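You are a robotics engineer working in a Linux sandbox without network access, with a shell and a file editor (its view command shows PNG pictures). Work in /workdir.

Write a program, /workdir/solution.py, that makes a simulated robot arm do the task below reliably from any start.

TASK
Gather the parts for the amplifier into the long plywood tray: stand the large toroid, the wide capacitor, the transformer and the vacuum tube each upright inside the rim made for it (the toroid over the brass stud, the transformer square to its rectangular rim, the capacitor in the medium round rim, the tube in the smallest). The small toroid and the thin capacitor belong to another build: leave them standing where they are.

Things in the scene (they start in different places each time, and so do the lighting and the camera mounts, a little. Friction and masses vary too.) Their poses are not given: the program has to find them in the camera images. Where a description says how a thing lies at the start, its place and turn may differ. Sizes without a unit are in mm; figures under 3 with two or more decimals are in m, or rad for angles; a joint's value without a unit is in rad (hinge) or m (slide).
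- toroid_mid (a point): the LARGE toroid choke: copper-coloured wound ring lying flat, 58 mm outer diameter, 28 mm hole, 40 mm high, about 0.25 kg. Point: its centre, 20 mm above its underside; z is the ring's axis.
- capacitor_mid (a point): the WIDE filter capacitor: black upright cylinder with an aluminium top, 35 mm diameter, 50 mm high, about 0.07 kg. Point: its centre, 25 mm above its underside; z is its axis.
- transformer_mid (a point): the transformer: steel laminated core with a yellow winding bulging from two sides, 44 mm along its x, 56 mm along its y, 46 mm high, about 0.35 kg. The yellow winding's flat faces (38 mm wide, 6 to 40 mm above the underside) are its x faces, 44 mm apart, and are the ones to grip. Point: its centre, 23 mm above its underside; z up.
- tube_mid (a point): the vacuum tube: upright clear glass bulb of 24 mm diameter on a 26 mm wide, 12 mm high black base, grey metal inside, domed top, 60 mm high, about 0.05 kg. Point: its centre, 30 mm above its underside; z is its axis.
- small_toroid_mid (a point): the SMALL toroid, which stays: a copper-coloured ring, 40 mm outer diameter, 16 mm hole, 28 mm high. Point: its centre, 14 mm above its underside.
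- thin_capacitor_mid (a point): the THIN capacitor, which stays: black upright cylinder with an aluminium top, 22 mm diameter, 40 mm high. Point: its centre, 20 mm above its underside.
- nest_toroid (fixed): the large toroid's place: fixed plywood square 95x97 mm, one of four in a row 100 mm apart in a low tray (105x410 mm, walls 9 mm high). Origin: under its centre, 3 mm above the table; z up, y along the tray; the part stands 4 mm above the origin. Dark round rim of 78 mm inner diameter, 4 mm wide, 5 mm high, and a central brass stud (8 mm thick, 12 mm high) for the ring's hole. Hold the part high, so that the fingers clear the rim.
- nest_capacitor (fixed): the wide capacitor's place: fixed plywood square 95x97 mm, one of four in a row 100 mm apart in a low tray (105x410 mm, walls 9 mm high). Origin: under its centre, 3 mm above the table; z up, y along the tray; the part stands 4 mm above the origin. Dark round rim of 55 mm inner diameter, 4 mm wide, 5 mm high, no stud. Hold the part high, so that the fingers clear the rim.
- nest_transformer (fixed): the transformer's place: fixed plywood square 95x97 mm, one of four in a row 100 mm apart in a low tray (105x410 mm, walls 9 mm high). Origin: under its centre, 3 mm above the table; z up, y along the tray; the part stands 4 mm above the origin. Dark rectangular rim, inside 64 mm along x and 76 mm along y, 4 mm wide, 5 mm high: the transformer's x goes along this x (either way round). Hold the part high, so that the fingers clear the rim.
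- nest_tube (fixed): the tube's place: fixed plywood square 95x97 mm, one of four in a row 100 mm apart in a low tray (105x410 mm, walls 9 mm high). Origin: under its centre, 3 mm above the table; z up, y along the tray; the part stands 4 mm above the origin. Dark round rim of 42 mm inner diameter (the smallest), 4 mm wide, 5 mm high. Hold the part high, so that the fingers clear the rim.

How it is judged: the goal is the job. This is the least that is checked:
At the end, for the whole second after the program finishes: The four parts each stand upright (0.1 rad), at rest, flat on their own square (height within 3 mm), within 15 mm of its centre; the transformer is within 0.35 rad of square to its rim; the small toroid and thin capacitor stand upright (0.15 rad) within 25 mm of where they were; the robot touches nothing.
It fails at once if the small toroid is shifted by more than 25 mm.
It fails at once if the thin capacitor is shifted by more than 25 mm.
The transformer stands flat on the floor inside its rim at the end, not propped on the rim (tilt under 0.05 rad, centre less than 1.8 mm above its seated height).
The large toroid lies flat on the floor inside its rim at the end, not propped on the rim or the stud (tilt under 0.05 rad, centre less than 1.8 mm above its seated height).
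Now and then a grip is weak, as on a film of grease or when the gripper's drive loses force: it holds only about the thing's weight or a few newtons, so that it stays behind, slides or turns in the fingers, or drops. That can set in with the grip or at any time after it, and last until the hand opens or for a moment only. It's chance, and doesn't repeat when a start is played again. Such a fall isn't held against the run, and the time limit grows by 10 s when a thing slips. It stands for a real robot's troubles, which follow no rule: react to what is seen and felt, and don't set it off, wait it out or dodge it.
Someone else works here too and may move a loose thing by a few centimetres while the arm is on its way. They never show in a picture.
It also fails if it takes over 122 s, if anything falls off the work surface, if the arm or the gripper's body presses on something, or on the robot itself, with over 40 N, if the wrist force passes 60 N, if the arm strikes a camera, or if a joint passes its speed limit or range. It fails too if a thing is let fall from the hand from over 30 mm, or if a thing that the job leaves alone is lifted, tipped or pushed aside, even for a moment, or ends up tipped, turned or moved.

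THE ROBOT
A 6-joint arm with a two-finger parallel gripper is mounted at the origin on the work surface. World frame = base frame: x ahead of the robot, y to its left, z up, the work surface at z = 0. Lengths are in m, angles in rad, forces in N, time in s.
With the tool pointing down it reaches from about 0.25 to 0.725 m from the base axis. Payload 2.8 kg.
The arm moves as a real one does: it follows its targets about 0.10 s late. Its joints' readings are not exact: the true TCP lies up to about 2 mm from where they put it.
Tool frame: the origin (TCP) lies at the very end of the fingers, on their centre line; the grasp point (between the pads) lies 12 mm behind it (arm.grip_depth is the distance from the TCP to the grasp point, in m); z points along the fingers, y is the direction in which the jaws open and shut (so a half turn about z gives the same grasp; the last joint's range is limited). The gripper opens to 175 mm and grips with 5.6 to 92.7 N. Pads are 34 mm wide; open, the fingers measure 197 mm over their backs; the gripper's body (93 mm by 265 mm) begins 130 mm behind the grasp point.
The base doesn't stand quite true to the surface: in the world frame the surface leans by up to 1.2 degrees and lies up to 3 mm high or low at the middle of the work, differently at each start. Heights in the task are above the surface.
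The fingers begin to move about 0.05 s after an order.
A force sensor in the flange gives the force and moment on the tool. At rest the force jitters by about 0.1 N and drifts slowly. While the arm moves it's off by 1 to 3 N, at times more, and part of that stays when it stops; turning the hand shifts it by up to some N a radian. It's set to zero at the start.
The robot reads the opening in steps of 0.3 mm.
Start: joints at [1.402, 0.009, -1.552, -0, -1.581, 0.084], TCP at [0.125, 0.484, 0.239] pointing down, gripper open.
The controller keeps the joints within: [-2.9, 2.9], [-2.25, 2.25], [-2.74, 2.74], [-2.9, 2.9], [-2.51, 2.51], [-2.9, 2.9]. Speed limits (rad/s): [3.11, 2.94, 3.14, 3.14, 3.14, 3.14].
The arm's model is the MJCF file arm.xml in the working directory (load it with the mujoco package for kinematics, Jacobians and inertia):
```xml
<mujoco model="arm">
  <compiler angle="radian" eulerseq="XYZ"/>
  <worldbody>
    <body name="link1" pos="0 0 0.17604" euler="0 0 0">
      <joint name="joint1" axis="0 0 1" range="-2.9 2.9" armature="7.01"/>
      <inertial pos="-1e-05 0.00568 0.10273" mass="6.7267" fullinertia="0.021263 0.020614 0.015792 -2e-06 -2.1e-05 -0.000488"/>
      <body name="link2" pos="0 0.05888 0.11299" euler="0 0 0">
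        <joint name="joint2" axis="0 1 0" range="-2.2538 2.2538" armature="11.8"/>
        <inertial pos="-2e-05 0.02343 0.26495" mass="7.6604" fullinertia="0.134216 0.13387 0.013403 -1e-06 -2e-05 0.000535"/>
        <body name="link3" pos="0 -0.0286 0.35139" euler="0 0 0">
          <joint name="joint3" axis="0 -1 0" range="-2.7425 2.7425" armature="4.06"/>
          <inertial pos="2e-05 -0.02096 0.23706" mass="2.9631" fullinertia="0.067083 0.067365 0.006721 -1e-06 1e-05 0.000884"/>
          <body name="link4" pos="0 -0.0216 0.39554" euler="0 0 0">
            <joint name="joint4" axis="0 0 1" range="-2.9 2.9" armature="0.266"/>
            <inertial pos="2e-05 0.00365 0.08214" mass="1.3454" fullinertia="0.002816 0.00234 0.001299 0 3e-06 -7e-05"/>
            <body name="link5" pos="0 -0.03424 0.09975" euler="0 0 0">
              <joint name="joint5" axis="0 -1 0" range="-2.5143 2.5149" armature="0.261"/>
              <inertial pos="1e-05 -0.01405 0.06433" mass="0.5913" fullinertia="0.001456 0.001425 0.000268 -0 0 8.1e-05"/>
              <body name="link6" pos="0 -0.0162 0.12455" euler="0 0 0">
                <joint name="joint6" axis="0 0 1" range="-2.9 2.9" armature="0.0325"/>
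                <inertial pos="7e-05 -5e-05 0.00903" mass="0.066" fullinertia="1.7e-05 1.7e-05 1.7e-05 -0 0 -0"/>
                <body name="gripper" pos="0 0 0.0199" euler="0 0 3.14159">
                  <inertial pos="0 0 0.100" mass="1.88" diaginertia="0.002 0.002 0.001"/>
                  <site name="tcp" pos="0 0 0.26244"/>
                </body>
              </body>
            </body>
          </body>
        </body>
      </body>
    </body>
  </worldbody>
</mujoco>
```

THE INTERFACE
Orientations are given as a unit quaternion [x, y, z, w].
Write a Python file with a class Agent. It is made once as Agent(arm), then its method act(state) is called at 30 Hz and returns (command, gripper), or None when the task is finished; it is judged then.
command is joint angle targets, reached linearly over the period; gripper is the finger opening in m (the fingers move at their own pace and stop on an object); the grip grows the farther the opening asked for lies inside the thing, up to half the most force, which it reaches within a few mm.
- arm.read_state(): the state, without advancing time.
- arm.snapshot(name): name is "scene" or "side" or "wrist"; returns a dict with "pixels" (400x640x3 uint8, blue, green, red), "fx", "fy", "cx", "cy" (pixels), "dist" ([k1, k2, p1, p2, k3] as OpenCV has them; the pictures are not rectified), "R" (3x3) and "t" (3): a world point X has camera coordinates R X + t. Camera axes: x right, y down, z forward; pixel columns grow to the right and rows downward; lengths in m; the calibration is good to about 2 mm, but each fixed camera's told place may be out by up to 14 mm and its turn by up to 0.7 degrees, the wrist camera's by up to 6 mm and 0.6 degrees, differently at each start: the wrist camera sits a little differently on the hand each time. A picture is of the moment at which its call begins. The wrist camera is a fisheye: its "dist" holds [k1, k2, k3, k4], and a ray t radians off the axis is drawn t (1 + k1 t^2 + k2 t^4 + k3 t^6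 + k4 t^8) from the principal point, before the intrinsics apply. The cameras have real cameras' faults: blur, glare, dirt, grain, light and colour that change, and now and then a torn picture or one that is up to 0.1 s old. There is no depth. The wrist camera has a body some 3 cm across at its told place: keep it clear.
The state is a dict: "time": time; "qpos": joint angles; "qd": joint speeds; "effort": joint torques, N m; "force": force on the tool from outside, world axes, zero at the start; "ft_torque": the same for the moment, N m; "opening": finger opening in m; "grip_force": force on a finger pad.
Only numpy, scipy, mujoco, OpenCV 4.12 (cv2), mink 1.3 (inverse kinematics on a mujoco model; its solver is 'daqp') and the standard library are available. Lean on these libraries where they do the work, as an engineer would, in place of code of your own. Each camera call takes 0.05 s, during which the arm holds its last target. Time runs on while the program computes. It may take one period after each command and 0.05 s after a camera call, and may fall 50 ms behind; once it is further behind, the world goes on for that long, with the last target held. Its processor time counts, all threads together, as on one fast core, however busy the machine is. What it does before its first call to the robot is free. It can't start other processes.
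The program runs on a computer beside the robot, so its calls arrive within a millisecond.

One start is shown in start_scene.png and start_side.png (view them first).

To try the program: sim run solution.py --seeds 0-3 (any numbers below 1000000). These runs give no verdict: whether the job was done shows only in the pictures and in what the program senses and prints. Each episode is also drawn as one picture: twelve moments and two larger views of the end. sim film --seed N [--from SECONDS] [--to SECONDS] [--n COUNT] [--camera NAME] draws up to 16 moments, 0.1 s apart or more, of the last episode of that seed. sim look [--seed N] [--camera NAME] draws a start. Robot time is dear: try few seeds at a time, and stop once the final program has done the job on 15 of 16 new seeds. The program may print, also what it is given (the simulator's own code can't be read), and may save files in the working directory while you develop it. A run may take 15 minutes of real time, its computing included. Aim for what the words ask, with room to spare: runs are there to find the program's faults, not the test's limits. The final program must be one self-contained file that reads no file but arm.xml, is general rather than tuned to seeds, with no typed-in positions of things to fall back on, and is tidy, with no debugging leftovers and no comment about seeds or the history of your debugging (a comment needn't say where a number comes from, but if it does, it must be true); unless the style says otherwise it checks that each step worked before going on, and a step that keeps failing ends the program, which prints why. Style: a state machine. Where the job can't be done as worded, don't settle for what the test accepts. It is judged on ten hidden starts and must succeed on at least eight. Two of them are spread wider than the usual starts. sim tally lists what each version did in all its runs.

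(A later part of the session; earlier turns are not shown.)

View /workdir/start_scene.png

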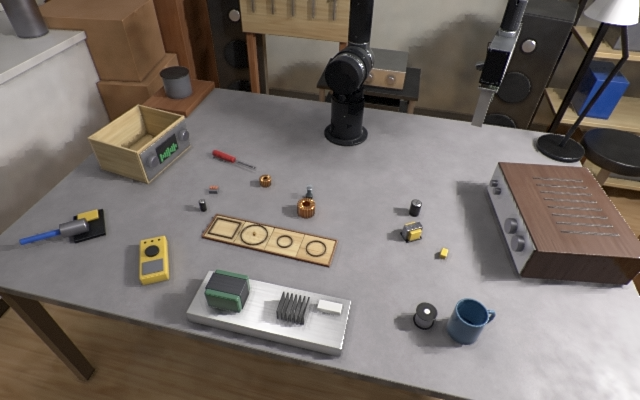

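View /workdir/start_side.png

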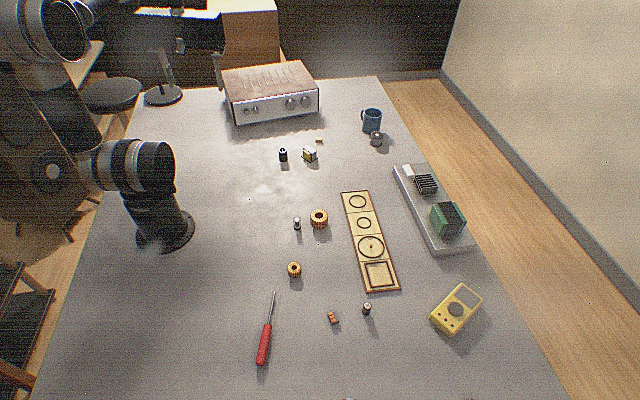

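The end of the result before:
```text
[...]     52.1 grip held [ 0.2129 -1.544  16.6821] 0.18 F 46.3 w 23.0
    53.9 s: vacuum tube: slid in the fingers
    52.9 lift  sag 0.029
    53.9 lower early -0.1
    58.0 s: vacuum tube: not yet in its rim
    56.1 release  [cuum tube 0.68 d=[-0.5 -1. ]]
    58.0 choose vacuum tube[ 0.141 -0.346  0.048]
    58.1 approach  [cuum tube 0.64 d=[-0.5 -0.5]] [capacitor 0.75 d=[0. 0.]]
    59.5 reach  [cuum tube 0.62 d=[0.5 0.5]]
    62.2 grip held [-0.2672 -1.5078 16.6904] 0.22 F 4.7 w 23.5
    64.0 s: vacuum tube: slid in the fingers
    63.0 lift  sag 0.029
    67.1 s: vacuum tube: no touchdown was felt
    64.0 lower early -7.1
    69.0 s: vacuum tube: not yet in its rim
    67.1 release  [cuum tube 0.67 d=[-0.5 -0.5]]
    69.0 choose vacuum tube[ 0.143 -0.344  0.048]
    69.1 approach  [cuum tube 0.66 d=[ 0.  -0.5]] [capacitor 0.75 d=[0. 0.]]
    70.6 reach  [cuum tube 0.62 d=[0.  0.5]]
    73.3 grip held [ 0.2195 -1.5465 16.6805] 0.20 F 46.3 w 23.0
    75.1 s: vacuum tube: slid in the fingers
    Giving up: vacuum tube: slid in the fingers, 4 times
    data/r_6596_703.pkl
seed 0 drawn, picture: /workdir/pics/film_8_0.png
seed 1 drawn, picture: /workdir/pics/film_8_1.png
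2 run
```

```bash
cd /workdir; cat > dev/show.py <<'E'
import sys,pickle
exec(open('solution.py').read())
np.set_printoptions(precision=2,suppress=True,linewidth=160)
def load(n): return pickle.load(open(f'data/r_{n}.pkl','rb'))
M={m.name:m for m in WANTED+BYSTANDERS}
def tile(n,i,crop=(150,110,430,320),k=2):
    S,L,F,B=load(n); shot,a,t,cur=S[i]; v=View(shot,*a[:3],B[0])
    im=shot['pixels'].copy(); im[v.clear==0]=(im[v.clear==0]*.75).astype(np.uint8)
    im=cv2.resize(im,None,fx=k,fy=k,interpolation=cv2.INTER_CUBIC)
    for j,name,pos,rot,sc in F:
        if j==i:
            P=list(M[name].edges(rot.T@(v.eye-pos)))[0]
            for u in v.project(P@rot.T+pos): cv2.circle(im,tuple(int(x) for x in np.round((u+.5)*k-.5)),1 if k>1 else 0,(0,255,0),-1)
    im=im[crop[1]*k:crop[3]*k,crop[0]*k:crop[2]*k].copy()
    cv2.putText(im,f'{i} {t:.1f} {cur}',(5,15),0,.55,(0,255,255),1); return im
def sheet(items,cols=3,**kw):
    T=[tile(*x,**kw) for x in items]; T+=[0*T[0]]*(-len(T)%cols)
    cv2.imwrite('m.png',np.vstack([np.hstack(T[i:i+cols]) for i in range(0,len(T),cols)]))
def trace(n,t0,t1,step=1):
    K=Kinematics()
    for st,pose,op,cur in load(n)[1][::step]:
        if t0<=st['time']<=t1: print(f"{st['time']:.2f} {cur:8s} z {K.forward(st['qpos'])[0][2]*1000:.1f} cmd {pose[2]*1000:.1f} op {op*1000:.1f} {st['opening']*1000:.1f} g {st['grip_force']:.1f}",st['force'],st['ft_torque'])
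def index(n): print([(i,round(s[2],1),s[3]) for i,s in enumerate(load(n)[0])])
exec(sys.argv[1])
E
python dev/show.py "
n='6596_703';index(n)
trace(n,41.4,46.2,2);trace(n,62.4,64,2);trace(n,21.8,22.9)
sheet([('6654_117',8),('6654_117',9)]+[(n,i) for i in (10,12,13,16,17,18,19,21,22,23)])"
```

View /workdir/m.png

```text
[(0, 1.3, 'survey'), (1, 2.5, 'survey'), (2, 3.6, 'survey'), (3, 4.7, 'survey'), (4, 5.8, 'survey'), (5, 6.9, 'survey'), (6, 9.2, 'calibrate'), (7, 11.4, 'calibrate'), (8, 14.7, 'approach'), (9, 15.6, 'reach'), (10, 18.0, 'grip'), (11, 19.1, 'lift'), (12, 20.6, 'carry'), (13, 24.4, 'release'), (14, 26.7, 'approach'), (15, 27.6, 'reach'), (16, 30.1, 'grip'), (17, 31.1, 'lift'), (18, 32.8, 'carry'), (19, 36.6, 'release'), (20, 38.7, 'approach'), (21, 39.6, 'reach'), (22, 42.1, 'grip'), (23, 43.2, 'lift'), (24, 47.9, 'release'), (25, 49.4, 'approach'), (26, 50.3, 'reach'), (27, 52.9, 'grip'), (28, 53.9, 'lift'), (29, 58.0, 'release'), (30, 59.5, 'approach'), (31, 60.5, 'reach'), (32, 63.0, 'grip'), (33, 64.0, 'lift'), (34, 69.0, 'release'), (35, 70.6, 'approach'), (36, 71.5, 'reach'), (37, 74.0, 'grip'), (38, 75.1, 'lift')]
41.44 grip     z 19.5 cmd 19.8 op 44.0 48.1 g 0.0 [-4.89  1.58  1.  ] [-0.02  0.02 -0.04]
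41.51 grip     z 19.5 cmd 19.8 op 40.0 46.2 g 0.0 [-5.18  1.78  0.79] [-0.01  0.02 -0.02]
41.58 grip     z 19.5 cmd 19.8 op 36.0 42.7 g 0.0 [-5.3   1.72  0.95] [-0.    0.02 -0.03]
41.64 grip     z 19.5 cmd 19.8 op 32.0 38.9 g 0.0 [-5.25  1.71  0.7 ] [-0.02  0.02 -0.03]
41.71 grip     z 19.5 cmd 19.8 op 28.0 34.8 g 0.0 [-5.2   1.72  0.77] [ 0.    0.02 -0.03]
41.77 grip     z 19.5 cmd 19.8 op 24.0 30.8 g 0.0 [-5.16  1.53  1.03] [-0.02  0.01 -0.03]
41.84 grip     z 19.5 cmd 19.8 op 20.0 26.7 g 0.0 [-5.17  1.3   0.86] [-0.02  0.01 -0.03]
41.91 grip     z 19.5 cmd 19.8 op 16.0 23.0 g 46.3 [-5.53  1.26  2.16] [-0.02  0.04 -0.03]
41.98 grip     z 19.5 cmd 19.8 op 16.0 23.0 g 46.3 [-4.87  1.64  2.16] [ 0.02  0.   -0.03]
42.04 grip     z 19.5 cmd 19.8 op 16.0 23.0 g 46.3 [-5.16  1.94  2.28] [ 0.02 -0.01 -0.03]
42.11 grip     z 19.5 cmd 19.8 op 16.0 23.5 g 10.0 [-5.23  1.37  1.38] [-0.02  0.02 -0.04]
42.23 lift     z 19.5 cmd 19.8 op 16.0 23.5 g 7.0 [-5.2   1.06  1.19] [-0.03  0.02 -0.04]
42.29 lift     z 19.5 cmd 20.5 op 16.0 23.5 g 6.9 [-5.22  1.17  1.29] [-0.04  0.02 -0.04]
42.36 lift     z 19.5 cmd 22.7 op 16.0 23.5 g 6.9 [-4.98  1.19  1.23] [-0.03  0.03 -0.04]
42.42 lift     z 19.7 cmd 26.7 op 16.0 23.5 g 6.9 [-5.19  1.53  0.04] [-0.02  0.02 -0.04]
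42.49 lift     z 21.3 cmd 31.8 op 16.0 23.5 g 6.9 [-4.83  1.02 -1.99] [-0.01  0.04 -0.03]
42.56 lift     z 25.4 cmd 37.1 op 16.0 23.5 g 6.9 [-5.73  1.97 -1.58] [ 0.01  0.08 -0.04]
42.62 lift     z 31.3 cmd 42.0 op 16.0 23.5 g 6.9 [-4.67  1.19 -0.41] [-0.    0.04 -0.03]
42.69 lift     z 37.4 cmd 45.4 op 16.0 23.5 g 6.9 [-4.69  0.9  -0.3 ] [-0.    0.03 -0.04]
42.76 lift     z 42.6 cmd 47.1 op 16.0 23.5 g 6.9 [-4.88  0.74  0.63] [-0.01  0.03 -0.04]
42.83 lift     z 46.1 cmd 47.5 op 16.0 23.5 g 6.9 [-4.96  1.03  0.05] [-0.    0.03 -0.03]
42.89 lift     z 47.6 cmd 47.5 op 16.0 23.5 g 6.9 [-5.51  1.45 -0.27] [ 0.01  0.04 -0.04]
42.96 lift     z 47.8 cmd 47.5 op 16.0 23.5 g 6.9 [-5.04  1.4  -0.62] [-0.    0.05 -0.03]
43.02 lift     z 47.8 cmd 47.5 op 16.0 23.5 g 6.9 [-5.4   1.33 -0.13] [-0.01  0.03 -0.04]
43.09 lift     z 47.8 cmd 47.5 op 16.0 23.5 g 6.9 [-5.02  1.54 -0.38] [-0.01  0.03 -0.03]
43.16 lift     z 47.8 cmd 47.5 op 16.0 23.5 g 6.9 [-5.07  1.31 -0.34] [-0.01  0.03 -0.03]
43.27 lower    z 47.8 cmd 47.5 op 16.0 23.5 g 6.9 [-5.39  1.41 -0.3 ] [ 0.    0.03 -0.04]
43.34 lower    z 47.8 cmd 47.1 op 16.0 23.5 g 6.9 [-5.11  1.76 -0.36] [-0.    0.03 -0.03]
43.41 lower    z 47.8 cmd 46.1 op 16.0 23.5 g 6.9 [-5.2   1.57 -0.3 ] [-0.01  0.03 -0.02]
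43.48 lower    z 47.8 cmd 44.6 op 16.0 23.5 g 6.9 [-5.02  1.64 -0.23] [-0.    0.03 -0.02]
43.54 lower    z 47.5 cmd 42.9 op 16.0 23.5 g 6.9 [-5.76  1.61 -0.3 ] [ 0.01  0.1  -0.03]
43.61 lower    z 46.6 cmd 41.2 op 16.0 23.5 g 6.9 [-4.79  1.19 -0.17] [ 0.    0.01 -0.03]
43.67 lower    z 44.6 cmd 39.6 op 16.0 23.5 g 6.9 [-4.82  0.7   0.23] [-0.02  0.01 -0.03]
43.74 lower    z 42.3 cmd 37.9 op 16.0 23.5 g 6.9 [-5.51  1.24 -0.26] [-0.01  0.04 -0.03]
43.81 lower    z 40.0 cmd 36.2 op 16.0 23.5 g 6.9 [-3.52  0.82  0.47] [-0.02  0.03 -0.02]
43.88 lower    z 38.1 cmd 34.6 op 16.0 23.5 g 6.9 [-5.02  0.46  0.61] [-0.02  0.02 -0.03]
43.94 lower    z 36.2 cmd 32.9 op 16.0 23.5 g 6.9 [-5.55  0.94  0.65] [-0.    0.04 -0.04]
44.01 lower    z 34.5 cmd 31.2 op 16.0 23.5 g 6.9 [-4.86  0.98  0.7 ] [-0.01  0.02 -0.04]
44.08 lower    z 32.8 cmd 29.6 op 16.0 23.5 g 6.9 [-4.68  0.61  0.4 ] [-0.02  0.03 -0.03]
44.14 lower    z 31.1 cmd 27.9 op 16.0 23.5 g 6.9 [-4.69  1.31  0.15] [-0.01  0.02 -0.03]
44.21 lower    z 29.4 cmd 26.3 op 16.0 23.5 g 6.9 [-5.13  1.66  0.04] [-0.01  0.02 -0.02]
44.27 lower    z 27.7 cmd 25.1 op 16.0 23.5 g 6.9 [-4.88  1.51 -0.82] [-0.01  0.04 -0.01]
44.34 lower    z 26.1 cmd 24.6 op 16.0 23.5 g 6.9 [-4.8   1.12 -0.05] [-0.02  0.03 -0.02]
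44.41 lower    z 25.0 cmd 24.5 op 16.0 23.5 g 6.9 [-5.39  1.26 -0.29] [-0.01  0.02 -0.03]
44.48 lower    z 24.4 cmd 24.5 op 16.0 23.5 g 6.9 [-4.75  1.54  0.06] [-0.01  0.02 -0.03]
44.54 lower    z 24.4 cmd 24.5 op 16.0 23.5 g 6.9 [-4.8   1.14  0.11] [-0.01  0.02 -0.03]
44.61 lower    z 24.4 cmd 24.5 op 16.0 23.5 g 6.9 [-4.53  0.78 -0.46] [-0.    0.03 -0.03]
44.67 lower    z 24.4 cmd 24.4 op 16.0 23.5 g 6.9 [-4.38  1.05 -0.37] [-0.01  0.04 -0.03]
44.74 lower    z 24.4 cmd 24.2 op 16.0 23.5 g 6.9 [-4.59  1.11 -0.57] [-0.01  0.05 -0.03]
44.81 lower    z 24.4 cmd 23.6 op 16.0 23.5 g 6.9 [-4.15  1.26 -0.6 ] [-0.    0.03 -0.03]
44.88 lower    z 24.3 cmd 23.0 op 16.0 23.5 g 6.9 [-4.65  0.36  0.06] [-0.02  0.02 -0.05]
44.94 lower    z 23.9 cmd 22.3 op 16.0 23.5 g 6.9 [-4.52  0.77  0.57] [-0.02  0.01 -0.03]
45.01 lower    z 23.1 cmd 21.7 op 16.0 23.5 g 6.9 [-4.48  0.92 -0.32] [-0.02  0.03 -0.04]
45.08 lower    z 22.3 cmd 21.0 op 16.0 23.5 g 6.9 [-5.26  1.32 -0.44] [-0.01  0.03 -0.04]
45.14 lower    z 21.6 cmd 20.3 op 16.0 23.5 g 6.9 [-4.86  1.12  0.26] [-0.01  0.03 -0.04]
45.21 lower    z 20.9 cmd 19.7 op 16.0 23.5 g 6.9 [-5.09  1.27  0.2 ] [-0.01  0.03 -0.03]
45.27 lower    z 20.2 cmd 19.0 op 16.0 23.5 g 6.9 [-4.81  1.36  0.74] [-0.01  0.02 -0.03]
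45.34 lower    z 19.5 cmd 18.3 op 16.0 23.5 g 6.9 [-4.25  1.34  0.61] [-0.01  0.02 -0.03]
45.41 lower    z 18.9 cmd 17.7 op 16.0 23.5 g 6.9 [-3.84  1.63  1.41] [-0.02  0.03 -0.02]
45.48 lower    z 18.3 cmd 17.0 op 16.0 23.5 g 6.9 [-4.36  1.45  1.37] [-0.03  0.04 -0.01]
45.54 lower    z 17.6 cmd 16.3 op 16.0 23.5 g 6.9 [-4.43  1.34  0.84] [-0.02  0.03 -0.04]
45.61 lower    z 17.0 cmd 15.7 op 16.0 23.5 g 6.9 [-4.51  0.94  1.35] [-0.03  0.02 -0.03]
45.67 lower    z 16.3 cmd 15.0 op 16.0 23.5 g 6.9 [-4.96  0.68  1.19] [-0.01  0.01 -0.04]
45.74 lower    z 15.6 cmd 14.3 op 16.0 23.5 g 6.9 [-4.74  0.25  0.96] [-0.    0.02 -0.04]
45.81 lower    z 14.9 cmd 13.7 op 16.0 23.5 g 6.9 [-4.77  0.77  1.14] [ 0.01  0.01 -0.04]
45.88 lower    z 14.2 cmd 13.0 op 16.0 23.5 g 6.9 [-5.34  0.92  1.33] [ 0.01  0.01 -0.04]
45.94 release  z 13.6 cmd 13.6 op 47.5 23.5 g 6.9 [-4.91  1.55  1.76] [ 0.02  0.01 -0.03]
46.01 release  z 13.0 cmd 13.6 op 47.5 24.6 g 0.0 [-5.49  1.02 -0.16] [-0.01  0.04 -0.04]
46.08 release  z 13.0 cmd 13.6 op 47.5 35.6 g 0.0 [-5.87  1.26 -0.01] [ 0.01  0.05 -0.03]
46.14 release  z 13.0 cmd 13.6 op 47.5 44.5 g 0.0 [-5.58  1.35  0.03] [-0.01  0.03 -0.04]
62.41 grip     z 19.5 cmd 19.8 op 36.0 42.7 g 0.0 [-4.01  1.72  0.29] [-0.02  0.01 -0.02]
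62.48 grip     z 19.5 cmd 19.8 op 32.0 38.9 g 0.0 [-4.14  1.75  0.21] [-0.01  0.02 -0.02]
62.54 grip     z 19.5 cmd 19.8 op 28.0 34.8 g 0.0 [-4.09  1.39  0.41] [-0.01  0.02 -0.02]
62.61 grip     z 19.5 cmd 19.8 op 24.0 30.8 g 0.0 [-4.01  1.46  0.31] [-0.01  0.02 -0.01]
62.67 grip     z 19.5 cmd 19.8 op 20.0 26.7 g 0.0 [-4.14  1.47  0.54] [-0.01  0.03 -0.02]
62.74 grip     z 19.5 cmd 19.8 op 16.0 23.2 g 45.7 [-4.22  1.24  1.36] [-0.03  0.06 -0.03]
62.81 grip     z 19.5 cmd 19.8 op 16.0 23.0 g 46.3 [-3.82  1.34  1.4 ] [ 0.03 -0.01 -0.01]
62.88 grip     z 19.5 cmd 19.8 op 16.0 23.0 g 46.3 [-3.83  1.02  1.28] [ 0.04  0.   -0.03]
62.94 grip     z 19.5 cmd 19.8 op 16.0 23.5 g 14.4 [-4.07  1.05  0.76] [-0.04  0.03 -0.02]
63.06 lift     z 19.5 cmd 19.8 op 16.0 23.5 g 2.8 [-4.3   1.26  0.18] [-0.03  0.02 -0.03]
63.12 lift     z 19.5 cmd 20.5 op 16.0 23.5 g 2.8 [-3.95  1.14  0.34] [-0.04  0.02 -0.03]
63.19 lift     z 19.5 cmd 22.7 op 16.0 23.5 g 2.8 [-4.    1.35  0.46] [-0.03  0.02 -0.02]
63.26 lift     z 19.7 cmd 26.7 op 16.0 23.5 g 2.8 [-3.84  0.75  0.03] [-0.02  0.02 -0.03]
63.33 lift     z 21.3 cmd 31.8 op 16.0 23.5 g 2.8 [-3.72  0.82 -1.3 ] [ 0.    0.02 -0.03]
63.39 lift     z 25.4 cmd 37.1 op 16.0 23.5 g 2.8 [-5.78  0.8  -1.39] [ 0.01  0.07 -0.04]
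63.46 lift     z 31.3 cmd 42.0 op 16.0 23.5 g 2.8 [-5.65  1.63 -1.25] [-0.02  0.04 -0.03]
63.52 lift     z 37.4 cmd 45.4 op 16.0 23.5 g 2.8 [-5.54  0.79 -0.23] [-0.02  0.04 -0.03]
63.59 lift     z 42.6 cmd 47.1 op 16.0 23.5 g 2.8 [-4.97  1.81  0.08] [ 0.    0.03 -0.03]
63.66 lift     z 46.1 cmd 47.5 op 16.0 23.5 g 2.8 [-5.2   0.86  0.82] [ 0.01  0.03 -0.04]
63.73 lift     z 47.6 cmd 47.5 op 16.0 23.2 g 2.8 [-4.61  0.72  0.32] [-0.01  0.01 -0.05]
63.79 lift     z 47.8 cmd 47.5 op 16.0 23.2 g 2.8 [-4.48  1.01 -0.24] [ 0.    0.03 -0.03]
63.86 lift     z 47.8 cmd 47.5 op 16.0 23.2 g 2.8 [-4.17  1.46 -0.01] [ 0.    0.02 -0.02]
63.92 lift     z 47.8 cmd 47.5 op 16.0 23.2 g 2.8 [-4.17  1.7  -0.13] [-0.01  0.   -0.02]
63.99 lift     z 47.8 cmd 47.5 op 16.0 23.2 g 2.8 [-4.09  1.58  0.18] [-0.02  0.02 -0.03]
21.82 lower    z 27.1 cmd 27.2 op 36.0 44.0 g 46.2 [ 1.11  1.32 -2.93] [-0.01  0.02 -0.01]
21.86 lower    z 27.1 cmd 27.1 op 36.0 44.0 g 46.2 [ 0.92  1.54 -2.82] [ 0.01  0.01 -0.01]
21.89 lower    z 27.1 cmd 27.0 op 36.0 44.0 g 46.2 [ 0.98  1.12 -3.23] [ 0.01  0.02 -0.01]
21.93 lower    z 27.1 cmd 26.9 op 36.0 44.0 g 46.2 [ 0.84  0.92 -3.29] [ 0.    0.02 -0.01]
21.96 lower    z 27.1 cmd 26.6 op 36.0 44.0 g 46.2 [ 0.83  1.09 -3.19] [-0.01  0.02 -0.01]
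21.99 lower    z 27.1 cmd 26.3 op 36.0 44.0 g 46.2 [ 0.84  1.03 -3.16] [-0.01  0.02 -0.01]
22.02 lower    z 27.1 cmd 26.0 op 36.0 44.0 g 46.2 [ 0.95  1.06 -2.92] [-0.    0.01 -0.01]
22.06 lower    z 27.0 cmd 25.7 op 36.0 44.0 g 46.2 [ 0.97  1.15 -3.22] [ 0.    0.01 -0.01]
22.09 lower    z 26.8 cmd 25.3 op 36.0 44.0 g 46.2 [ 1.2   1.39 -2.84] [-0.    0.   -0.02]
22.12 lower    z 26.6 cmd 25.0 op 36.0 44.0 g 46.2 [ 1.02  1.08 -3.31] [-0.01  0.   -0.01]
22.16 lower    z 26.2 cmd 24.7 op 36.0 44.0 g 46.2 [ 1.22  1.33 -3.13] [-0.01  0.01 -0.01]
22.19 lower    z 25.8 cmd 24.3 op 36.0 44.0 g 46.2 [ 1.    1.54 -3.19] [ 0.    0.01 -0.01]
22.23 lower    z 25.4 cmd 24.0 op 36.0 44.0 g 46.2 [ 1.55  0.86 -2.99] [ 0.    0.01 -0.02]
22.26 lower    z 25.0 cmd 23.7 op 36.0 44.0 g 46.2 [ 1.63  1.3  -3.02] [-0.01  0.01 -0.02]
22.29 lower    z 24.6 cmd 23.3 op 36.0 44.0 g 46.2 [ 1.26  0.97 -2.7 ] [-0.    0.02 -0.01]
22.32 lower    z 24.2 cmd 23.0 op 36.0 44.0 g 46.2 [ 1.11  1.37 -3.49] [-0.01  0.01 -0.02]
22.36 lower    z 23.9 cmd 22.7 op 36.0 44.0 g 46.2 [ 1.04  1.17 -2.88] [-0.01  0.   -0.01]
22.39 lower    z 23.5 cmd 22.3 op 36.0 44.0 g 46.2 [ 1.3   1.44 -2.73] [-0.    0.01 -0.02]
22.43 lower    z 23.2 cmd 22.0 op 36.0 44.0 g 46.2 [ 1.    1.17 -3.5 ] [-0.    0.01  0.01]
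22.46 lower    z 22.8 cmd 21.7 op 36.0 44.0 g 46.2 [ 1.15  0.74 -3.11] [-0.01  0.01 -0.01]
22.49 lower    z 22.5 cmd 21.3 op 36.0 44.0 g 46.2 [ 0.98  1.06 -2.38] [ 0.01  0.01 -0.02]
22.52 release  z 22.2 cmd 22.2 op 68.0 44.0 g 46.2 [ 0.62  1.05 -0.97] [ 0.11  0.01 -0.01]
22.56 release  z 22.1 cmd 22.2 op 68.0 44.0 g 46.2 [0.68 1.75 5.54] [ 0.41  0.34 -0.  ]
22.59 release  z 22.1 cmd 22.2 op 68.0 44.8 g 0.0 [1.66 1.78 1.32] [ 0.03 -0.09  0.01]
22.62 release  z 22.1 cmd 22.2 op 68.0 49.4 g 0.0 [0.61 1.2  1.14] [ 0.   -0.03 -0.01]
22.66 release  z 22.1 cmd 22.2 op 68.0 55.9 g 0.0 [0.68 1.31 0.53] [-0.    0.03 -0.  ]
22.69 release  z 22.1 cmd 22.2 op 68.0 61.8 g 0.0 [1.32 1.31 1.2 ] [ 0.01 -0.02 -0.01]
22.73 release  z 22.1 cmd 22.2 op 68.0 65.1 g 0.0 [1.06 1.59 0.12] [ 0.01  0.02 -0.02]
22.76 release  z 22.1 cmd 22.2 op 68.0 66.4 g 0.0 [1.25 1.25 0.95] [-0.   -0.02 -0.02]
22.79 release  z 22.1 cmd 22.2 op 68.0 67.2 g 0.0 [1.22 1.53 0.56] [ 0.02  0.   -0.02]
22.82 release  z 22.1 cmd 22.2 op 68.0 67.8 g 0.0 [1.32 1.47 0.68] [ 0.01 -0.02 -0.02]
22.86 release  z 22.1 cmd 22.2 op 68.0 67.8 g 0.0 [1.23 1.78 0.96] [ 0.01  0.   -0.01]
22.89 release  z 22.1 cmd 22.2 op 68.0 68.0 g 0.0 [1.45 2.03 0.63] [ 0.01 -0.01 -0.02]
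```

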